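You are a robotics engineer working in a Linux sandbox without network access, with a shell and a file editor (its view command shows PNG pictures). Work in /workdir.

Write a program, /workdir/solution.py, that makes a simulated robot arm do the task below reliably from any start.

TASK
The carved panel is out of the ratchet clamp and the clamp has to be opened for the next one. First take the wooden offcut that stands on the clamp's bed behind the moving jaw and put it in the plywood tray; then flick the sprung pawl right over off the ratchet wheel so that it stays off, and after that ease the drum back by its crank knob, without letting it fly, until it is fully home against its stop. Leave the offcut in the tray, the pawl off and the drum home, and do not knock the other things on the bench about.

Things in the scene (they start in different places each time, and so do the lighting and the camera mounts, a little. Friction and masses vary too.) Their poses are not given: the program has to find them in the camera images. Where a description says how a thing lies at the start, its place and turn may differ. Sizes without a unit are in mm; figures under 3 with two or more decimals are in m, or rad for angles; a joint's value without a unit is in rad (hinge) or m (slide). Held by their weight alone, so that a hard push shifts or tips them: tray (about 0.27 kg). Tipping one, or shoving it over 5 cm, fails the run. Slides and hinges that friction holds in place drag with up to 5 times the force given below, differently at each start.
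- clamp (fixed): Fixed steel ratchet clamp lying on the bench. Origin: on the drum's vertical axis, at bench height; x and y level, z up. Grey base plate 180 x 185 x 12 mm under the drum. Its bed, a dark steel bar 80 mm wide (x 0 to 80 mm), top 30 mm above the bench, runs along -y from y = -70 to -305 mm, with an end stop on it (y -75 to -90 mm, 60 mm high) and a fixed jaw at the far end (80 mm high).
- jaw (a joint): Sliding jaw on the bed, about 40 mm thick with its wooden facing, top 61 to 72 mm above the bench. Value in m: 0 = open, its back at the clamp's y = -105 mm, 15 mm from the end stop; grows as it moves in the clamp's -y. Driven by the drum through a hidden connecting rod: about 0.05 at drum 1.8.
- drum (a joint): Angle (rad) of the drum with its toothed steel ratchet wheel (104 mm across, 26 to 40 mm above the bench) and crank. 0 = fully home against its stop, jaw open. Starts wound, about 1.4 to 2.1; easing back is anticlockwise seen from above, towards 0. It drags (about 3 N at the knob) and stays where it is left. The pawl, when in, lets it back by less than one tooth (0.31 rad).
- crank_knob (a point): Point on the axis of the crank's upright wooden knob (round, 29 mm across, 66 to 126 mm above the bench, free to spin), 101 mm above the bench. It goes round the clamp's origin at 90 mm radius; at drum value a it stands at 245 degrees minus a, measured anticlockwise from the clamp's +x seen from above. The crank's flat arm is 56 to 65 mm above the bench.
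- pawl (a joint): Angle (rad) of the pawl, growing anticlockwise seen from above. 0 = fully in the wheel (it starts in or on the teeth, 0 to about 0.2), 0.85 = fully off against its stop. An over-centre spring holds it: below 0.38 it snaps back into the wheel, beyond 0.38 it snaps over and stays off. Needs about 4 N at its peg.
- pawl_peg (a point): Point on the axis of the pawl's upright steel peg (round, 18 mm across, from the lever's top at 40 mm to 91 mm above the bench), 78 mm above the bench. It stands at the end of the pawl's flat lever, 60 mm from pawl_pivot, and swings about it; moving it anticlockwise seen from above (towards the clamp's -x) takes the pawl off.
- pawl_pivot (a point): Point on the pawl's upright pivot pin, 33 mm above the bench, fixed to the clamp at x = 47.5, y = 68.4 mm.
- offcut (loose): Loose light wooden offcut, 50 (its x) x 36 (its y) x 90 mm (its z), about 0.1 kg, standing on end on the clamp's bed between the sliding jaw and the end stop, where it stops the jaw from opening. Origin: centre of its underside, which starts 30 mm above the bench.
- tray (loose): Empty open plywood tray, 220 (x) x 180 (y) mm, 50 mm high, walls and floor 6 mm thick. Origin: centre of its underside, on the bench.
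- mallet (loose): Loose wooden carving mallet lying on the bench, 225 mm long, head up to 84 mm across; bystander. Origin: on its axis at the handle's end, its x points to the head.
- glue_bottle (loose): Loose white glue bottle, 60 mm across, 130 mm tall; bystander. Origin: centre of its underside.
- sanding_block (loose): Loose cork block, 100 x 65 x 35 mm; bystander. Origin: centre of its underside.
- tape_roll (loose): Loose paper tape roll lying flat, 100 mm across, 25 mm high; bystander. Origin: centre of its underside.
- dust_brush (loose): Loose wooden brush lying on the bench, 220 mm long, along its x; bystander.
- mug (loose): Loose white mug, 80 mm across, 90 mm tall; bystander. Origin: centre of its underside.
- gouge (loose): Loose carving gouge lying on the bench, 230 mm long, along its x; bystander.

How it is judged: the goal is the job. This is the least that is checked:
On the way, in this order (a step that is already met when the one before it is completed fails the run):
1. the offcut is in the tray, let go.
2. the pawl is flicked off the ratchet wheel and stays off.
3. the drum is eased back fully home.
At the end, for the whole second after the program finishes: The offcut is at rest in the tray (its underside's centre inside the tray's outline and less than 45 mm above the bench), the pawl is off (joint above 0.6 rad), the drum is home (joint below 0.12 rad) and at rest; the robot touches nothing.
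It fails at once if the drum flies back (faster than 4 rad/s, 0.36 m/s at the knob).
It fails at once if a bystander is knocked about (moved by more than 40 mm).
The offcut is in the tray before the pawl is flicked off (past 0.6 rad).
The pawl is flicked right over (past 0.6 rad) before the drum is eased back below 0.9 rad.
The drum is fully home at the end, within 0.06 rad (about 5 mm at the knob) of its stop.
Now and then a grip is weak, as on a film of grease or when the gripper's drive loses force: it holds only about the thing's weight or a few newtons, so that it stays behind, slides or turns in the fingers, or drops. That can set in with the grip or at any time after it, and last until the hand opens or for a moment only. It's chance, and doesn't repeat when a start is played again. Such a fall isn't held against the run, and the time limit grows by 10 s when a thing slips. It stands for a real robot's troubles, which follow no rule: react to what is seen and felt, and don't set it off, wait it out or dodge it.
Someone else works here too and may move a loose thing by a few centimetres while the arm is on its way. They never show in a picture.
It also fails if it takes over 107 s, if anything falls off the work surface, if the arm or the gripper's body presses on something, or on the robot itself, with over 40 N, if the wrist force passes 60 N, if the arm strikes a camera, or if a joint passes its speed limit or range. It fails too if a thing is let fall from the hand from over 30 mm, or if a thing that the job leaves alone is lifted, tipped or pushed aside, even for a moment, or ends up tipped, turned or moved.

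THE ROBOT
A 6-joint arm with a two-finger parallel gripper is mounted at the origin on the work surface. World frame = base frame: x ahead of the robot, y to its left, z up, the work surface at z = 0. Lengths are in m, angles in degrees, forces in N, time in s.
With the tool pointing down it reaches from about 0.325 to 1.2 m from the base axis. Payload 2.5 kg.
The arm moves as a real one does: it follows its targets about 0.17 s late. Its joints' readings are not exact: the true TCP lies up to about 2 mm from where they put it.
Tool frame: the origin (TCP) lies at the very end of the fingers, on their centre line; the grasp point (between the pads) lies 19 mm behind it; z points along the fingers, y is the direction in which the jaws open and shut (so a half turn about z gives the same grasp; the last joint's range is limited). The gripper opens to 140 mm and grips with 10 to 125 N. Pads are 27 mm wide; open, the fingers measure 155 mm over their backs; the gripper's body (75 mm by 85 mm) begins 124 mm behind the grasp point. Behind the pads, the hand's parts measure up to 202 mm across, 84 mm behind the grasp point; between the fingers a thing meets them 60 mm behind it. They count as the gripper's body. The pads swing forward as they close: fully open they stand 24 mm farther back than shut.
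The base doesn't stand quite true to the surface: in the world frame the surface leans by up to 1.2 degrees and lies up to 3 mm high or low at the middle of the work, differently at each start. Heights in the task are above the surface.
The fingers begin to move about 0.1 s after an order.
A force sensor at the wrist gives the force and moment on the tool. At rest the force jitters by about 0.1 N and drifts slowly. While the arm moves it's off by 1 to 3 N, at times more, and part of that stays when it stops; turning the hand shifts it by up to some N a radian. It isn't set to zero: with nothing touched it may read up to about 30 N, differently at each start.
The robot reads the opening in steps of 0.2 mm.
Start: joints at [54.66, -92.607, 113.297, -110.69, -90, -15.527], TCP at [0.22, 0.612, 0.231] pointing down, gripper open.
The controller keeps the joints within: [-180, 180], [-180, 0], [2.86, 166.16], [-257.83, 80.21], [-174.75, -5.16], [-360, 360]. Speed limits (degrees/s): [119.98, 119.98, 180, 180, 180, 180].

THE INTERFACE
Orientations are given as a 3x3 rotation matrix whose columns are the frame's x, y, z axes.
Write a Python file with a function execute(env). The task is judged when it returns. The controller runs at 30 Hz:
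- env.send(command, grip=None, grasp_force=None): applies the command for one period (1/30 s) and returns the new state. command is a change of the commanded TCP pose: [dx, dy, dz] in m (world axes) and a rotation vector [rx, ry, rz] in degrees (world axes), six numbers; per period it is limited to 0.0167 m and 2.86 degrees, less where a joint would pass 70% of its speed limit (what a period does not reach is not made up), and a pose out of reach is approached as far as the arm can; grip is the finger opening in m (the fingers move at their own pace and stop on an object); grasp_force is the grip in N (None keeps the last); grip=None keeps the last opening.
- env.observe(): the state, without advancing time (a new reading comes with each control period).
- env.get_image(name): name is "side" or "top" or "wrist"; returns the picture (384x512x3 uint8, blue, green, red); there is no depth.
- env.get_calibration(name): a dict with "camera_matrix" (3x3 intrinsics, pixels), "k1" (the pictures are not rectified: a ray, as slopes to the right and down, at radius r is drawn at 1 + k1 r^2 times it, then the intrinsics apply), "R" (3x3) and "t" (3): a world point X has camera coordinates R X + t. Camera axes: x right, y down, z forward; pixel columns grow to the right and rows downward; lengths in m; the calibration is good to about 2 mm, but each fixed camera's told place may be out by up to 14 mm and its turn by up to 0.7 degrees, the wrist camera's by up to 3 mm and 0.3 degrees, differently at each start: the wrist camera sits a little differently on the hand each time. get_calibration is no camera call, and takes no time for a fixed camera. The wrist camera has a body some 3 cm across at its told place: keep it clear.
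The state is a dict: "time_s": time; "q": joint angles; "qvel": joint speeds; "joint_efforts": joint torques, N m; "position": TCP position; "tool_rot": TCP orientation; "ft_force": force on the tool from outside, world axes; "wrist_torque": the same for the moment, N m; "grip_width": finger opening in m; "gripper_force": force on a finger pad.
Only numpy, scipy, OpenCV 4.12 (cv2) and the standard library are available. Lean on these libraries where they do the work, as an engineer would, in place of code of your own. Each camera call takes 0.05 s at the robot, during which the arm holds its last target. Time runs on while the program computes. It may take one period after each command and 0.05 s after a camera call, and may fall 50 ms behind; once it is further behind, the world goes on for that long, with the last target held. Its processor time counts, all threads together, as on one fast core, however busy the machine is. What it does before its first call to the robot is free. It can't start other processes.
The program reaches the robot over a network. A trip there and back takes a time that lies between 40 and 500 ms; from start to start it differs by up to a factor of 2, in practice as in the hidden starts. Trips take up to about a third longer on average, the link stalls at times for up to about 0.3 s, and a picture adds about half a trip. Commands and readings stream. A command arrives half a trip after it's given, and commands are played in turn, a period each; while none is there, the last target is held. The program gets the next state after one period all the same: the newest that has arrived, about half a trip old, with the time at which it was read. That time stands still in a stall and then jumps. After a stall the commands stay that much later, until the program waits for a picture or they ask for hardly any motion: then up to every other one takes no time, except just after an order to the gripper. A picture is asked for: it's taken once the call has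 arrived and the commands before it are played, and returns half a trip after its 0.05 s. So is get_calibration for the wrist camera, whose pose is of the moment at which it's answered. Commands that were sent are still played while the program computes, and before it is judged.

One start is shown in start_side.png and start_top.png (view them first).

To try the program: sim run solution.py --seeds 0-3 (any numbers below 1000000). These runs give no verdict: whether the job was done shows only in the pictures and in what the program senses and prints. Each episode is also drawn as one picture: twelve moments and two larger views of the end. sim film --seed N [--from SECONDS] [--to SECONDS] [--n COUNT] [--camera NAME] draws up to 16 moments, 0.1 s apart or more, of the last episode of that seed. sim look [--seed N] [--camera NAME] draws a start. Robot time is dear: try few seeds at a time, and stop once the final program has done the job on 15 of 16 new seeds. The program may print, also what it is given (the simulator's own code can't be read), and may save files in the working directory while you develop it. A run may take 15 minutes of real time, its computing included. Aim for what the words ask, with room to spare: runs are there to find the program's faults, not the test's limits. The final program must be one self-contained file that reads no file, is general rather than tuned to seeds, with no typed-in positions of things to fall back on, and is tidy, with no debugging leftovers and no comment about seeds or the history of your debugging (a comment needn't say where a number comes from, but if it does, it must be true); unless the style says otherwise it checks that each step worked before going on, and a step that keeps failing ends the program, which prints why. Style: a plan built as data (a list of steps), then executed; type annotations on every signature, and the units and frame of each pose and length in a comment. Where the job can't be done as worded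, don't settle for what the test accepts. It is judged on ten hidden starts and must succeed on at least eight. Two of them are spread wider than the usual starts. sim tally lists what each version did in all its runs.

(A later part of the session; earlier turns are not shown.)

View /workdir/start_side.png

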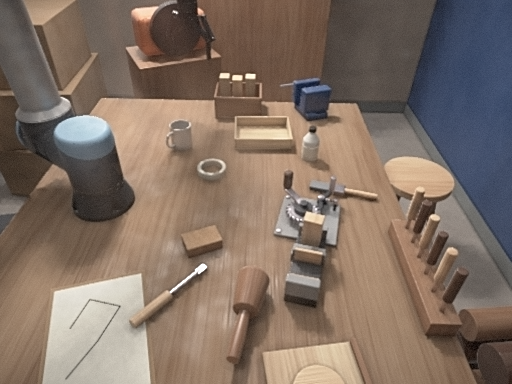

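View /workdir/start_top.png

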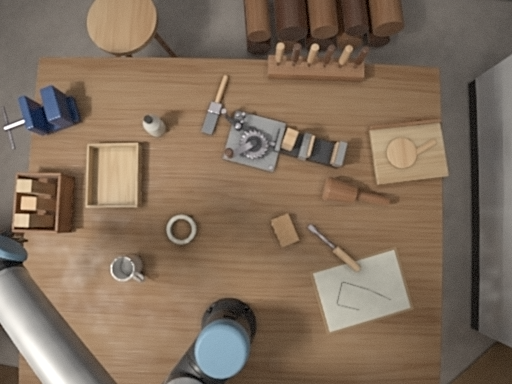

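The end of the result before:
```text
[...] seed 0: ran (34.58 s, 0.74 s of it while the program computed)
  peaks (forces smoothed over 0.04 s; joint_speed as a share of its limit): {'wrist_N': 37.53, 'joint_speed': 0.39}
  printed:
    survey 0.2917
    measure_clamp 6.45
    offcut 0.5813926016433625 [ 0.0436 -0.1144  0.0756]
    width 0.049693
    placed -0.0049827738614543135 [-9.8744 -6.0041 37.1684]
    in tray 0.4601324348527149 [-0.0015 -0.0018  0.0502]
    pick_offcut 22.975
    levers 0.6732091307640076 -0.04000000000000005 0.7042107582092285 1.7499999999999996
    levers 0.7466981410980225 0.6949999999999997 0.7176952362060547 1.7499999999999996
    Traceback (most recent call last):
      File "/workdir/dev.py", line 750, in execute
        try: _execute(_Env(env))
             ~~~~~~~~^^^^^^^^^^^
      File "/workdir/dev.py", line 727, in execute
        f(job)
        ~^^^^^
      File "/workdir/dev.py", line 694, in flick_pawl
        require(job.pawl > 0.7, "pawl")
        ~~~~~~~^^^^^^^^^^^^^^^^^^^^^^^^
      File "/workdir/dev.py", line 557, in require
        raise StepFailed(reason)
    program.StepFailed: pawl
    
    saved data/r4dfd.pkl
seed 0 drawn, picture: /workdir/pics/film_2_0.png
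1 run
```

```bash
cd /workdir; cat > show.py <<'E'
import sys,pickle
exec(open('p1.py').read()+open('p2.py').read())
np.set_printoptions(precision=4,suppress=True,linewidth=200)
def load(n):
    L=pickle.load(open(f'data/r{n}.pkl','rb'));V=[]
    for d in L['views']:
        v=View(d['image'],d['lens'],d['camera']);v.clear=d['clear'];v.d=d;V.append(v)
    return L,V
def draw(im,v,model,fr,k=2,col=(0,255,0)):
    e=model(apply(np.linalg.inv(fr),v.camera[:3,3]))
    for p in v.project(apply(fr,e[:,0])): cv2.circle(im,tuple(np.round(((p+.5)*k-.5)*8).astype(int)),5,col,-1,cv2.LINE_AA,3)
def big(v,k=2):
    im=v.d['image'].copy(); im[v.clear<.5,0]=160
    return cv2.resize(im,None,fx=k,fy=k,interpolation=cv2.INTER_CUBIC)
def sheet(ims,c=2,name='m.png'):
    ims=ims+[ims[0]*0]*(-len(ims)%c)
    cv2.imwrite(name,np.vstack([np.hstack(ims[i:i+c]) for i in range(0,len(ims),c)]))
if __name__=='__main__':
    L,V=load(sys.argv[1]);out=[]
    for i in map(int,sys.argv[2:]):
        v=V[i];im=big(v);J=V[i+1].d['job'] if i+1<len(V) else L['job']
        draw(im,v,clamp_model,L['job']['clamp']);draw(im,v,tray_model,L['job']['tray'])
        if np.isfinite(J['drum']):
            draw(im,v,crank_model,crank_frame(J['clamp'],J['drum']),col=(0,255,255));draw(im,v,pawl_model,pawl_frame(J['clamp'],J['pawl']),col=(0,255,255))
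        out.append(im)
    sheet(out)
E
python3 show.py 4dfd 2 3 4 5 6 7; python3 -c "
from show import *
L,V=load('4dfd');S=np.array(L['states'])
for r in S[(S[:,0]>17)&(S[:,0]<21.6)][::3]:print(r)
print()
for r in S[(S[:,0]>28.5)&(S[:,0]<32.5)][::3]:print(r)"
```

View /workdir/m.png

```text
[ 17.0333   0.442    0.452    0.0969   3.417    7.5236 -13.3902   0.0497  18.4485   0.4422   0.452    0.09     1.3518]
[ 17.1333   0.4421   0.452    0.094    3.5748   7.8512 -13.3849   0.0497  18.4482   0.4422   0.452    0.087    1.3518]
[ 17.2333   0.4421   0.452    0.091    3.765    7.3791 -14.039    0.0497  18.4479   0.4422   0.452    0.0841   1.3518]
[ 17.3333   0.4421   0.452    0.0881   3.6358   7.6571 -14.2337   0.0497  18.4484   0.4422   0.452    0.0811   1.3518]
[ 17.4333   0.442    0.452    0.0851   3.4183   7.4824 -14.5419   0.0497  18.4474   0.4422   0.452    0.0782   1.3518]
[ 17.5333   0.4421   0.452    0.0821   3.7842   7.9766 -14.9241   0.0497  18.4478   0.4422   0.452    0.0752   1.3518]
[ 17.6333   0.442    0.452    0.0792   3.6606   8.1865 -14.4209   0.0497  18.4478   0.4422   0.452    0.0722   1.3518]
[ 17.7333   0.4421   0.452    0.0762   3.2988   7.9402 -14.145    0.0497  18.4477   0.4422   0.452    0.0694   1.3518]
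[ 17.8333   0.4421   0.452    0.0733   3.688    7.9311 -13.9289   0.0497  18.4476   0.4422   0.452    0.0674   1.3518]
[ 17.9333   0.442    0.452    0.0704   3.5577   7.99   -13.8268   0.0497  18.4484   0.4422   0.452    0.0666   1.3518]
[ 18.0333   0.442    0.4519   0.0683   3.4735   7.661  -14.1138   0.0497  18.4487   0.4422   0.452    0.0666   1.3518]
[ 18.1333   0.442    0.4519   0.0671   3.4241   7.6962 -14.1406   0.0497  18.4488   0.4422   0.452    0.0664   1.3518]
[ 18.2333   0.4421   0.452    0.0666   3.5198   7.4622 -14.1498   0.0497  18.4483   0.4422   0.452    0.066    1.3518]
[ 18.3333   0.4421   0.452    0.0664   3.717    7.5448 -13.9079   0.0497  18.4482   0.4422   0.452    0.0653   1.3518]
[ 18.4333   0.4421   0.452    0.066    3.4509   7.6372 -13.9101   0.0497  18.4478   0.4422   0.452    0.0645   1.3518]
[ 18.5333   0.4421   0.452    0.0654   3.5422   7.6291 -13.7226   0.0497  18.448    0.4422   0.452    0.0637   1.3518]
[ 18.6333   0.442    0.452    0.0646   3.556    7.8161 -14.1847   0.0497  18.4481   0.4422   0.452    0.0628   1.3518]
[ 18.7333   0.4421   0.452    0.0639   3.5688   7.757  -13.9023   0.0497  18.4483   0.4422   0.452    0.062    1.3518]
[ 18.8333   0.442    0.452    0.0631   3.4692   8.08   -14.0094   0.0497  18.4478   0.4422   0.452    0.0612   1.3518]
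[ 18.9333   0.4421   0.452    0.0623   3.7845   7.7734 -14.2402   0.0497  18.448    0.4422   0.452    0.0604   1.3518]
[ 19.0333   0.442    0.452    0.0614   3.5316   7.6124 -14.0379   0.0497  18.4478   0.4422   0.452    0.0596   1.3518]
[ 19.1333   0.442    0.452    0.0606   3.5437   7.4658 -13.9694   0.0497  18.4477   0.4422   0.452    0.0588   1.3518]
[ 19.2333   0.4421   0.452    0.0598   3.3558   7.8938 -13.8354   0.0497  18.4478   0.4422   0.452    0.058    1.3518]
[ 19.3333   0.4421   0.452    0.059    3.3695   7.5578 -14.3995   0.0497  18.448    0.4422   0.452    0.0572   1.3518]
[ 19.4333   0.442    0.452    0.0582   3.4758   7.7657 -14.0328   0.0497  18.4482   0.4422   0.452    0.0564   1.3518]
[19.5333  0.4422  0.4521  0.0577 -1.0057  4.8036  2.121   0.0497 19.5415  0.4422  0.452   0.0556  1.3518]
[19.6333  0.4427  0.4524  0.0576 -3.1257  3.9869 10.9524  0.0497 20.1125  0.4422  0.452   0.0556  1.3518]
[19.7333  0.4431  0.4527  0.0574 -3.9869  2.8557 19.3914  0.0497 20.2575  0.4422  0.452   0.0556  1.3518]
[19.8333  0.4433  0.4528  0.0574 -5.4451  2.265  21.4046  0.0497 20.3017  0.4422  0.452   0.0556  1.3518]
[19.9333  0.4433  0.4528  0.0574 -6.0859  1.7876 22.5648  0.0497 20.38    0.4422  0.452   0.0556  1.3518]
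[20.0333  0.4433  0.4528  0.0574 -6.1517  1.5414 22.9303  0.0497 20.4186  0.4422  0.452   0.0556  1.3518]
[20.1333  0.4433  0.4528  0.0574 -6.2954  1.566  23.1092  0.0497 20.4299  0.4422  0.452   0.0556  1.3518]
[20.2333  0.4433  0.4528  0.0574 -6.2096  1.5062 23.0168  0.0497 20.4317  0.4422  0.452   0.0556  1.3518]
[20.3333  0.4433  0.4528  0.0574 -6.2618  1.5733 23.1158  0.0497 20.4344  0.4422  0.452   0.0556  1.3518]
[20.4333  0.4433  0.4528  0.0574 -6.1948  1.4978 23.0824  0.0497 20.4357  0.4422  0.452   0.0556  1.3518]
[20.5333  0.4433  0.4528  0.0574 -6.156   1.5999 23.0634  0.0497 20.4352  0.4422  0.452   0.0556  1.3518]
[20.6333  0.4433  0.4528  0.0574 -6.2171  1.4856 23.0411  0.0497 20.4351  0.4422  0.452   0.0556  1.3518]
[20.7333  0.4433  0.4528  0.0574 -6.2863  1.6233 23.0594  0.0497 20.4352  0.4422  0.452   0.0556  1.3518]
[20.8333  0.4433  0.4528  0.0574 -6.2924  1.5005 23.2378  0.0497 20.4349  0.4422  0.452   0.0556  1.3518]
[ 20.9333   0.4432   0.4527   0.0571   3.8296   7.2713 -13.3203   0.0536   0.       0.4422   0.452    0.0556   1.3518]
[ 21.0333   0.4422   0.4521   0.0558   3.4428   7.6697 -12.6408   0.0783   0.       0.4422   0.452    0.0556   1.3518]
[ 21.1333   0.4421   0.452    0.0556   3.6438   7.7619 -12.6884   0.085    0.       0.4422   0.452    0.0556   1.3518]
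[ 21.2333   0.4421   0.452    0.0556   3.7026   7.7318 -12.5853   0.085    0.       0.4422   0.452    0.0556   1.3518]
[ 21.3333   0.4422   0.4521   0.0556   3.7588   7.6752 -12.6292   0.085    0.       0.4422   0.452    0.0556   1.3518]
[ 21.4333   0.4422   0.452    0.0556   3.5963   7.6495 -12.6599   0.085    0.       0.4422   0.452    0.0565   1.3518]
[ 21.5333   0.4421   0.452    0.0556   3.4947   7.8375 -12.674    0.085    0.       0.4422   0.452    0.0625   1.3518]

[ 28.525    0.6863   0.2324   0.0707   4.6518   7.2969 -12.6589   0.       0.       0.6863   0.2324   0.0706   0.8293]
[ 28.625    0.6863   0.2324   0.0707   4.7044   7.4075 -12.7419   0.       0.       0.6862   0.2325   0.0706   0.8323]
[ 28.725    0.6863   0.2324   0.0707   4.6616   7.3564 -12.5745   0.       0.       0.6856   0.2335   0.0707   0.8509]
[ 28.825    0.6862   0.2325   0.0707   4.5296   6.9678 -12.8259   0.       0.       0.6842   0.2355   0.0707   0.8892]
[ 28.925    0.6858   0.2332   0.0707   4.9303   7.2317 -12.5768   0.       0.       0.6825   0.2378   0.0707   0.9365]
[ 29.025    0.6848   0.2347   0.0707   5.0164   8.0768 -12.1718   0.       0.       0.6806   0.2401   0.0708   0.9842]
[ 29.125    0.6833   0.2367   0.0707   5.4317   7.3495 -12.5885   0.       0.       0.6786   0.2423   0.0708   1.0318]
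[ 29.225    0.6815   0.2389   0.0708   4.2724   6.43   -12.7446   0.       0.       0.6765   0.2444   0.0709   1.0795]
[ 29.325    0.6796   0.2411   0.0708   6.7242   4.7507 -12.8475  -0.       1.3622   0.6743   0.2464   0.0709   1.1272]
[ 29.425    0.6777   0.2431   0.0709   5.8891   5.4365 -13.1737  -0.       1.1596   0.672    0.2483   0.0709   1.1748]
[ 29.525    0.6756   0.2451   0.0709   4.7885   6.964  -14.5135  -0.       0.9396   0.6696   0.25     0.071    1.2225]
[ 29.625    0.6733   0.2471   0.0709   4.2473   6.6983 -14.4412  -0.       0.706    0.6671   0.2517   0.071    1.2702]
[ 29.725    0.6709   0.2489   0.0709   4.1694   6.781  -13.5609  -0.       0.478    0.6646   0.2532   0.071    1.3178]
[ 29.825    0.6685   0.2507   0.071    4.4665   8.0919 -12.7288  -0.       0.2433   0.662    0.2546   0.071    1.3655]
[ 29.925    0.666    0.2523   0.071    4.4237   8.1896 -13.4784  -0.       0.0092   0.6593   0.2559   0.071    1.4131]
[ 30.025    0.6634   0.2539   0.0711   3.2421   7.5938 -12.6677  -0.       0.       0.6566   0.2571   0.0711   1.4608]
[ 30.125    0.6607   0.2552   0.0711   3.1379   7.6459 -11.9617  -0.       0.       0.6538   0.2581   0.0711   1.5085]
[ 30.15     0.6601   0.2555   0.0711   2.9304   7.5322 -12.3462  -0.       0.       0.651    0.259    0.0711   1.5561]
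[ 30.15     0.6601   0.2555   0.0711   2.9304   7.5322 -12.3462  -0.       0.       0.6481   0.2598   0.0711   1.6038]
[ 30.425    0.6537   0.2582   0.0711   3.3152   7.5804 -12.9843  -0.       0.       0.6455   0.2603   0.0711   1.6467]
[ 30.525    0.6526   0.2585   0.0711   3.5221   7.3796 -12.5657  -0.       0.       0.6439   0.2606   0.0711   1.6723]
[ 30.625    0.6505   0.2591   0.0711   2.7124   6.9332 -13.1691  -0.       0.       0.6435   0.2607   0.0711   1.6792]
[ 30.725    0.648    0.2598   0.0711   2.2171   8.1261 -12.7997  -0.       0.       0.6435   0.2607   0.0714   1.6793]
[ 30.825    0.6457   0.2603   0.0711   2.9525   7.7785 -12.693   -0.       0.       0.6435   0.2607   0.0753   1.6793]
[ 30.925    0.6443   0.2605   0.0711   2.8829   7.406  -12.5374  -0.       0.       0.6435   0.2607   0.0856   1.6793]
[ 31.025    0.6437   0.2607   0.0714   2.9759   7.6184 -13.2252  -0.       0.       0.6435   0.2607   0.1003   1.6793]
[ 31.125    0.6434   0.2607   0.0737   2.8298   7.4714 -13.4993  -0.       0.       0.6435   0.2607   0.1155   1.6793]
[ 31.225    0.6433   0.2607   0.0806   3.8036   7.8696 -13.4154  -0.       0.       0.6435   0.2607   0.1307   1.6793]
[ 31.325    0.6434   0.2607   0.0922   3.1029   7.2997 -12.8277  -0.       0.       0.6435   0.2607   0.1459   1.6793]
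[ 31.425    0.6436   0.2607   0.1063   2.3845   6.8052 -12.5281  -0.       0.       0.6435   0.2607   0.1596   1.6793]
[ 31.525    0.6437   0.2607   0.1212   2.798    7.5507 -12.4133  -0.       0.       0.6435   0.2607   0.1678   1.6793]
[ 31.625    0.6437   0.2607   0.1363   2.785    7.9926 -12.0706  -0.       0.       0.6435   0.2607   0.17     1.6793]
[ 31.725    0.6438   0.2608   0.1506   2.3297   8.2509 -11.6878  -0.       0.       0.6433   0.2602   0.1701   1.6793]
[ 31.825    0.6439   0.2608   0.1615   3.4778   8.0634 -11.8861  -0.       0.       0.6398   0.2533   0.1718   1.6793]
[ 31.925    0.6438   0.2607   0.1672   2.7012   7.7938 -12.4211  -0.       0.       0.6308   0.2352   0.1764   1.6793]
[ 32.025    0.6431   0.2595   0.1695   3.1114   8.7432 -12.4259  -0.       0.       0.6178   0.2094   0.1828   1.6793]
[ 32.125    0.6396   0.2528   0.1717   3.3193   9.6934 -12.6921  -0.       0.       0.6044   0.1827   0.1894   1.6793]
[ 32.225    0.632    0.2373   0.1757   3.5855   8.6781 -13.3916   0.       0.       0.5924   0.1586   0.1955   1.6793]
[ 32.325    0.621    0.2149   0.1815   3.3205   6.6043 -14.4384  -0.       0.       0.5852   0.1443   0.199    1.6793]
[ 32.425    0.6087   0.1897   0.1879   2.0688   6.4176 -11.7848  -0.       0.       0.5832   0.1404   0.2      1.6793]
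```

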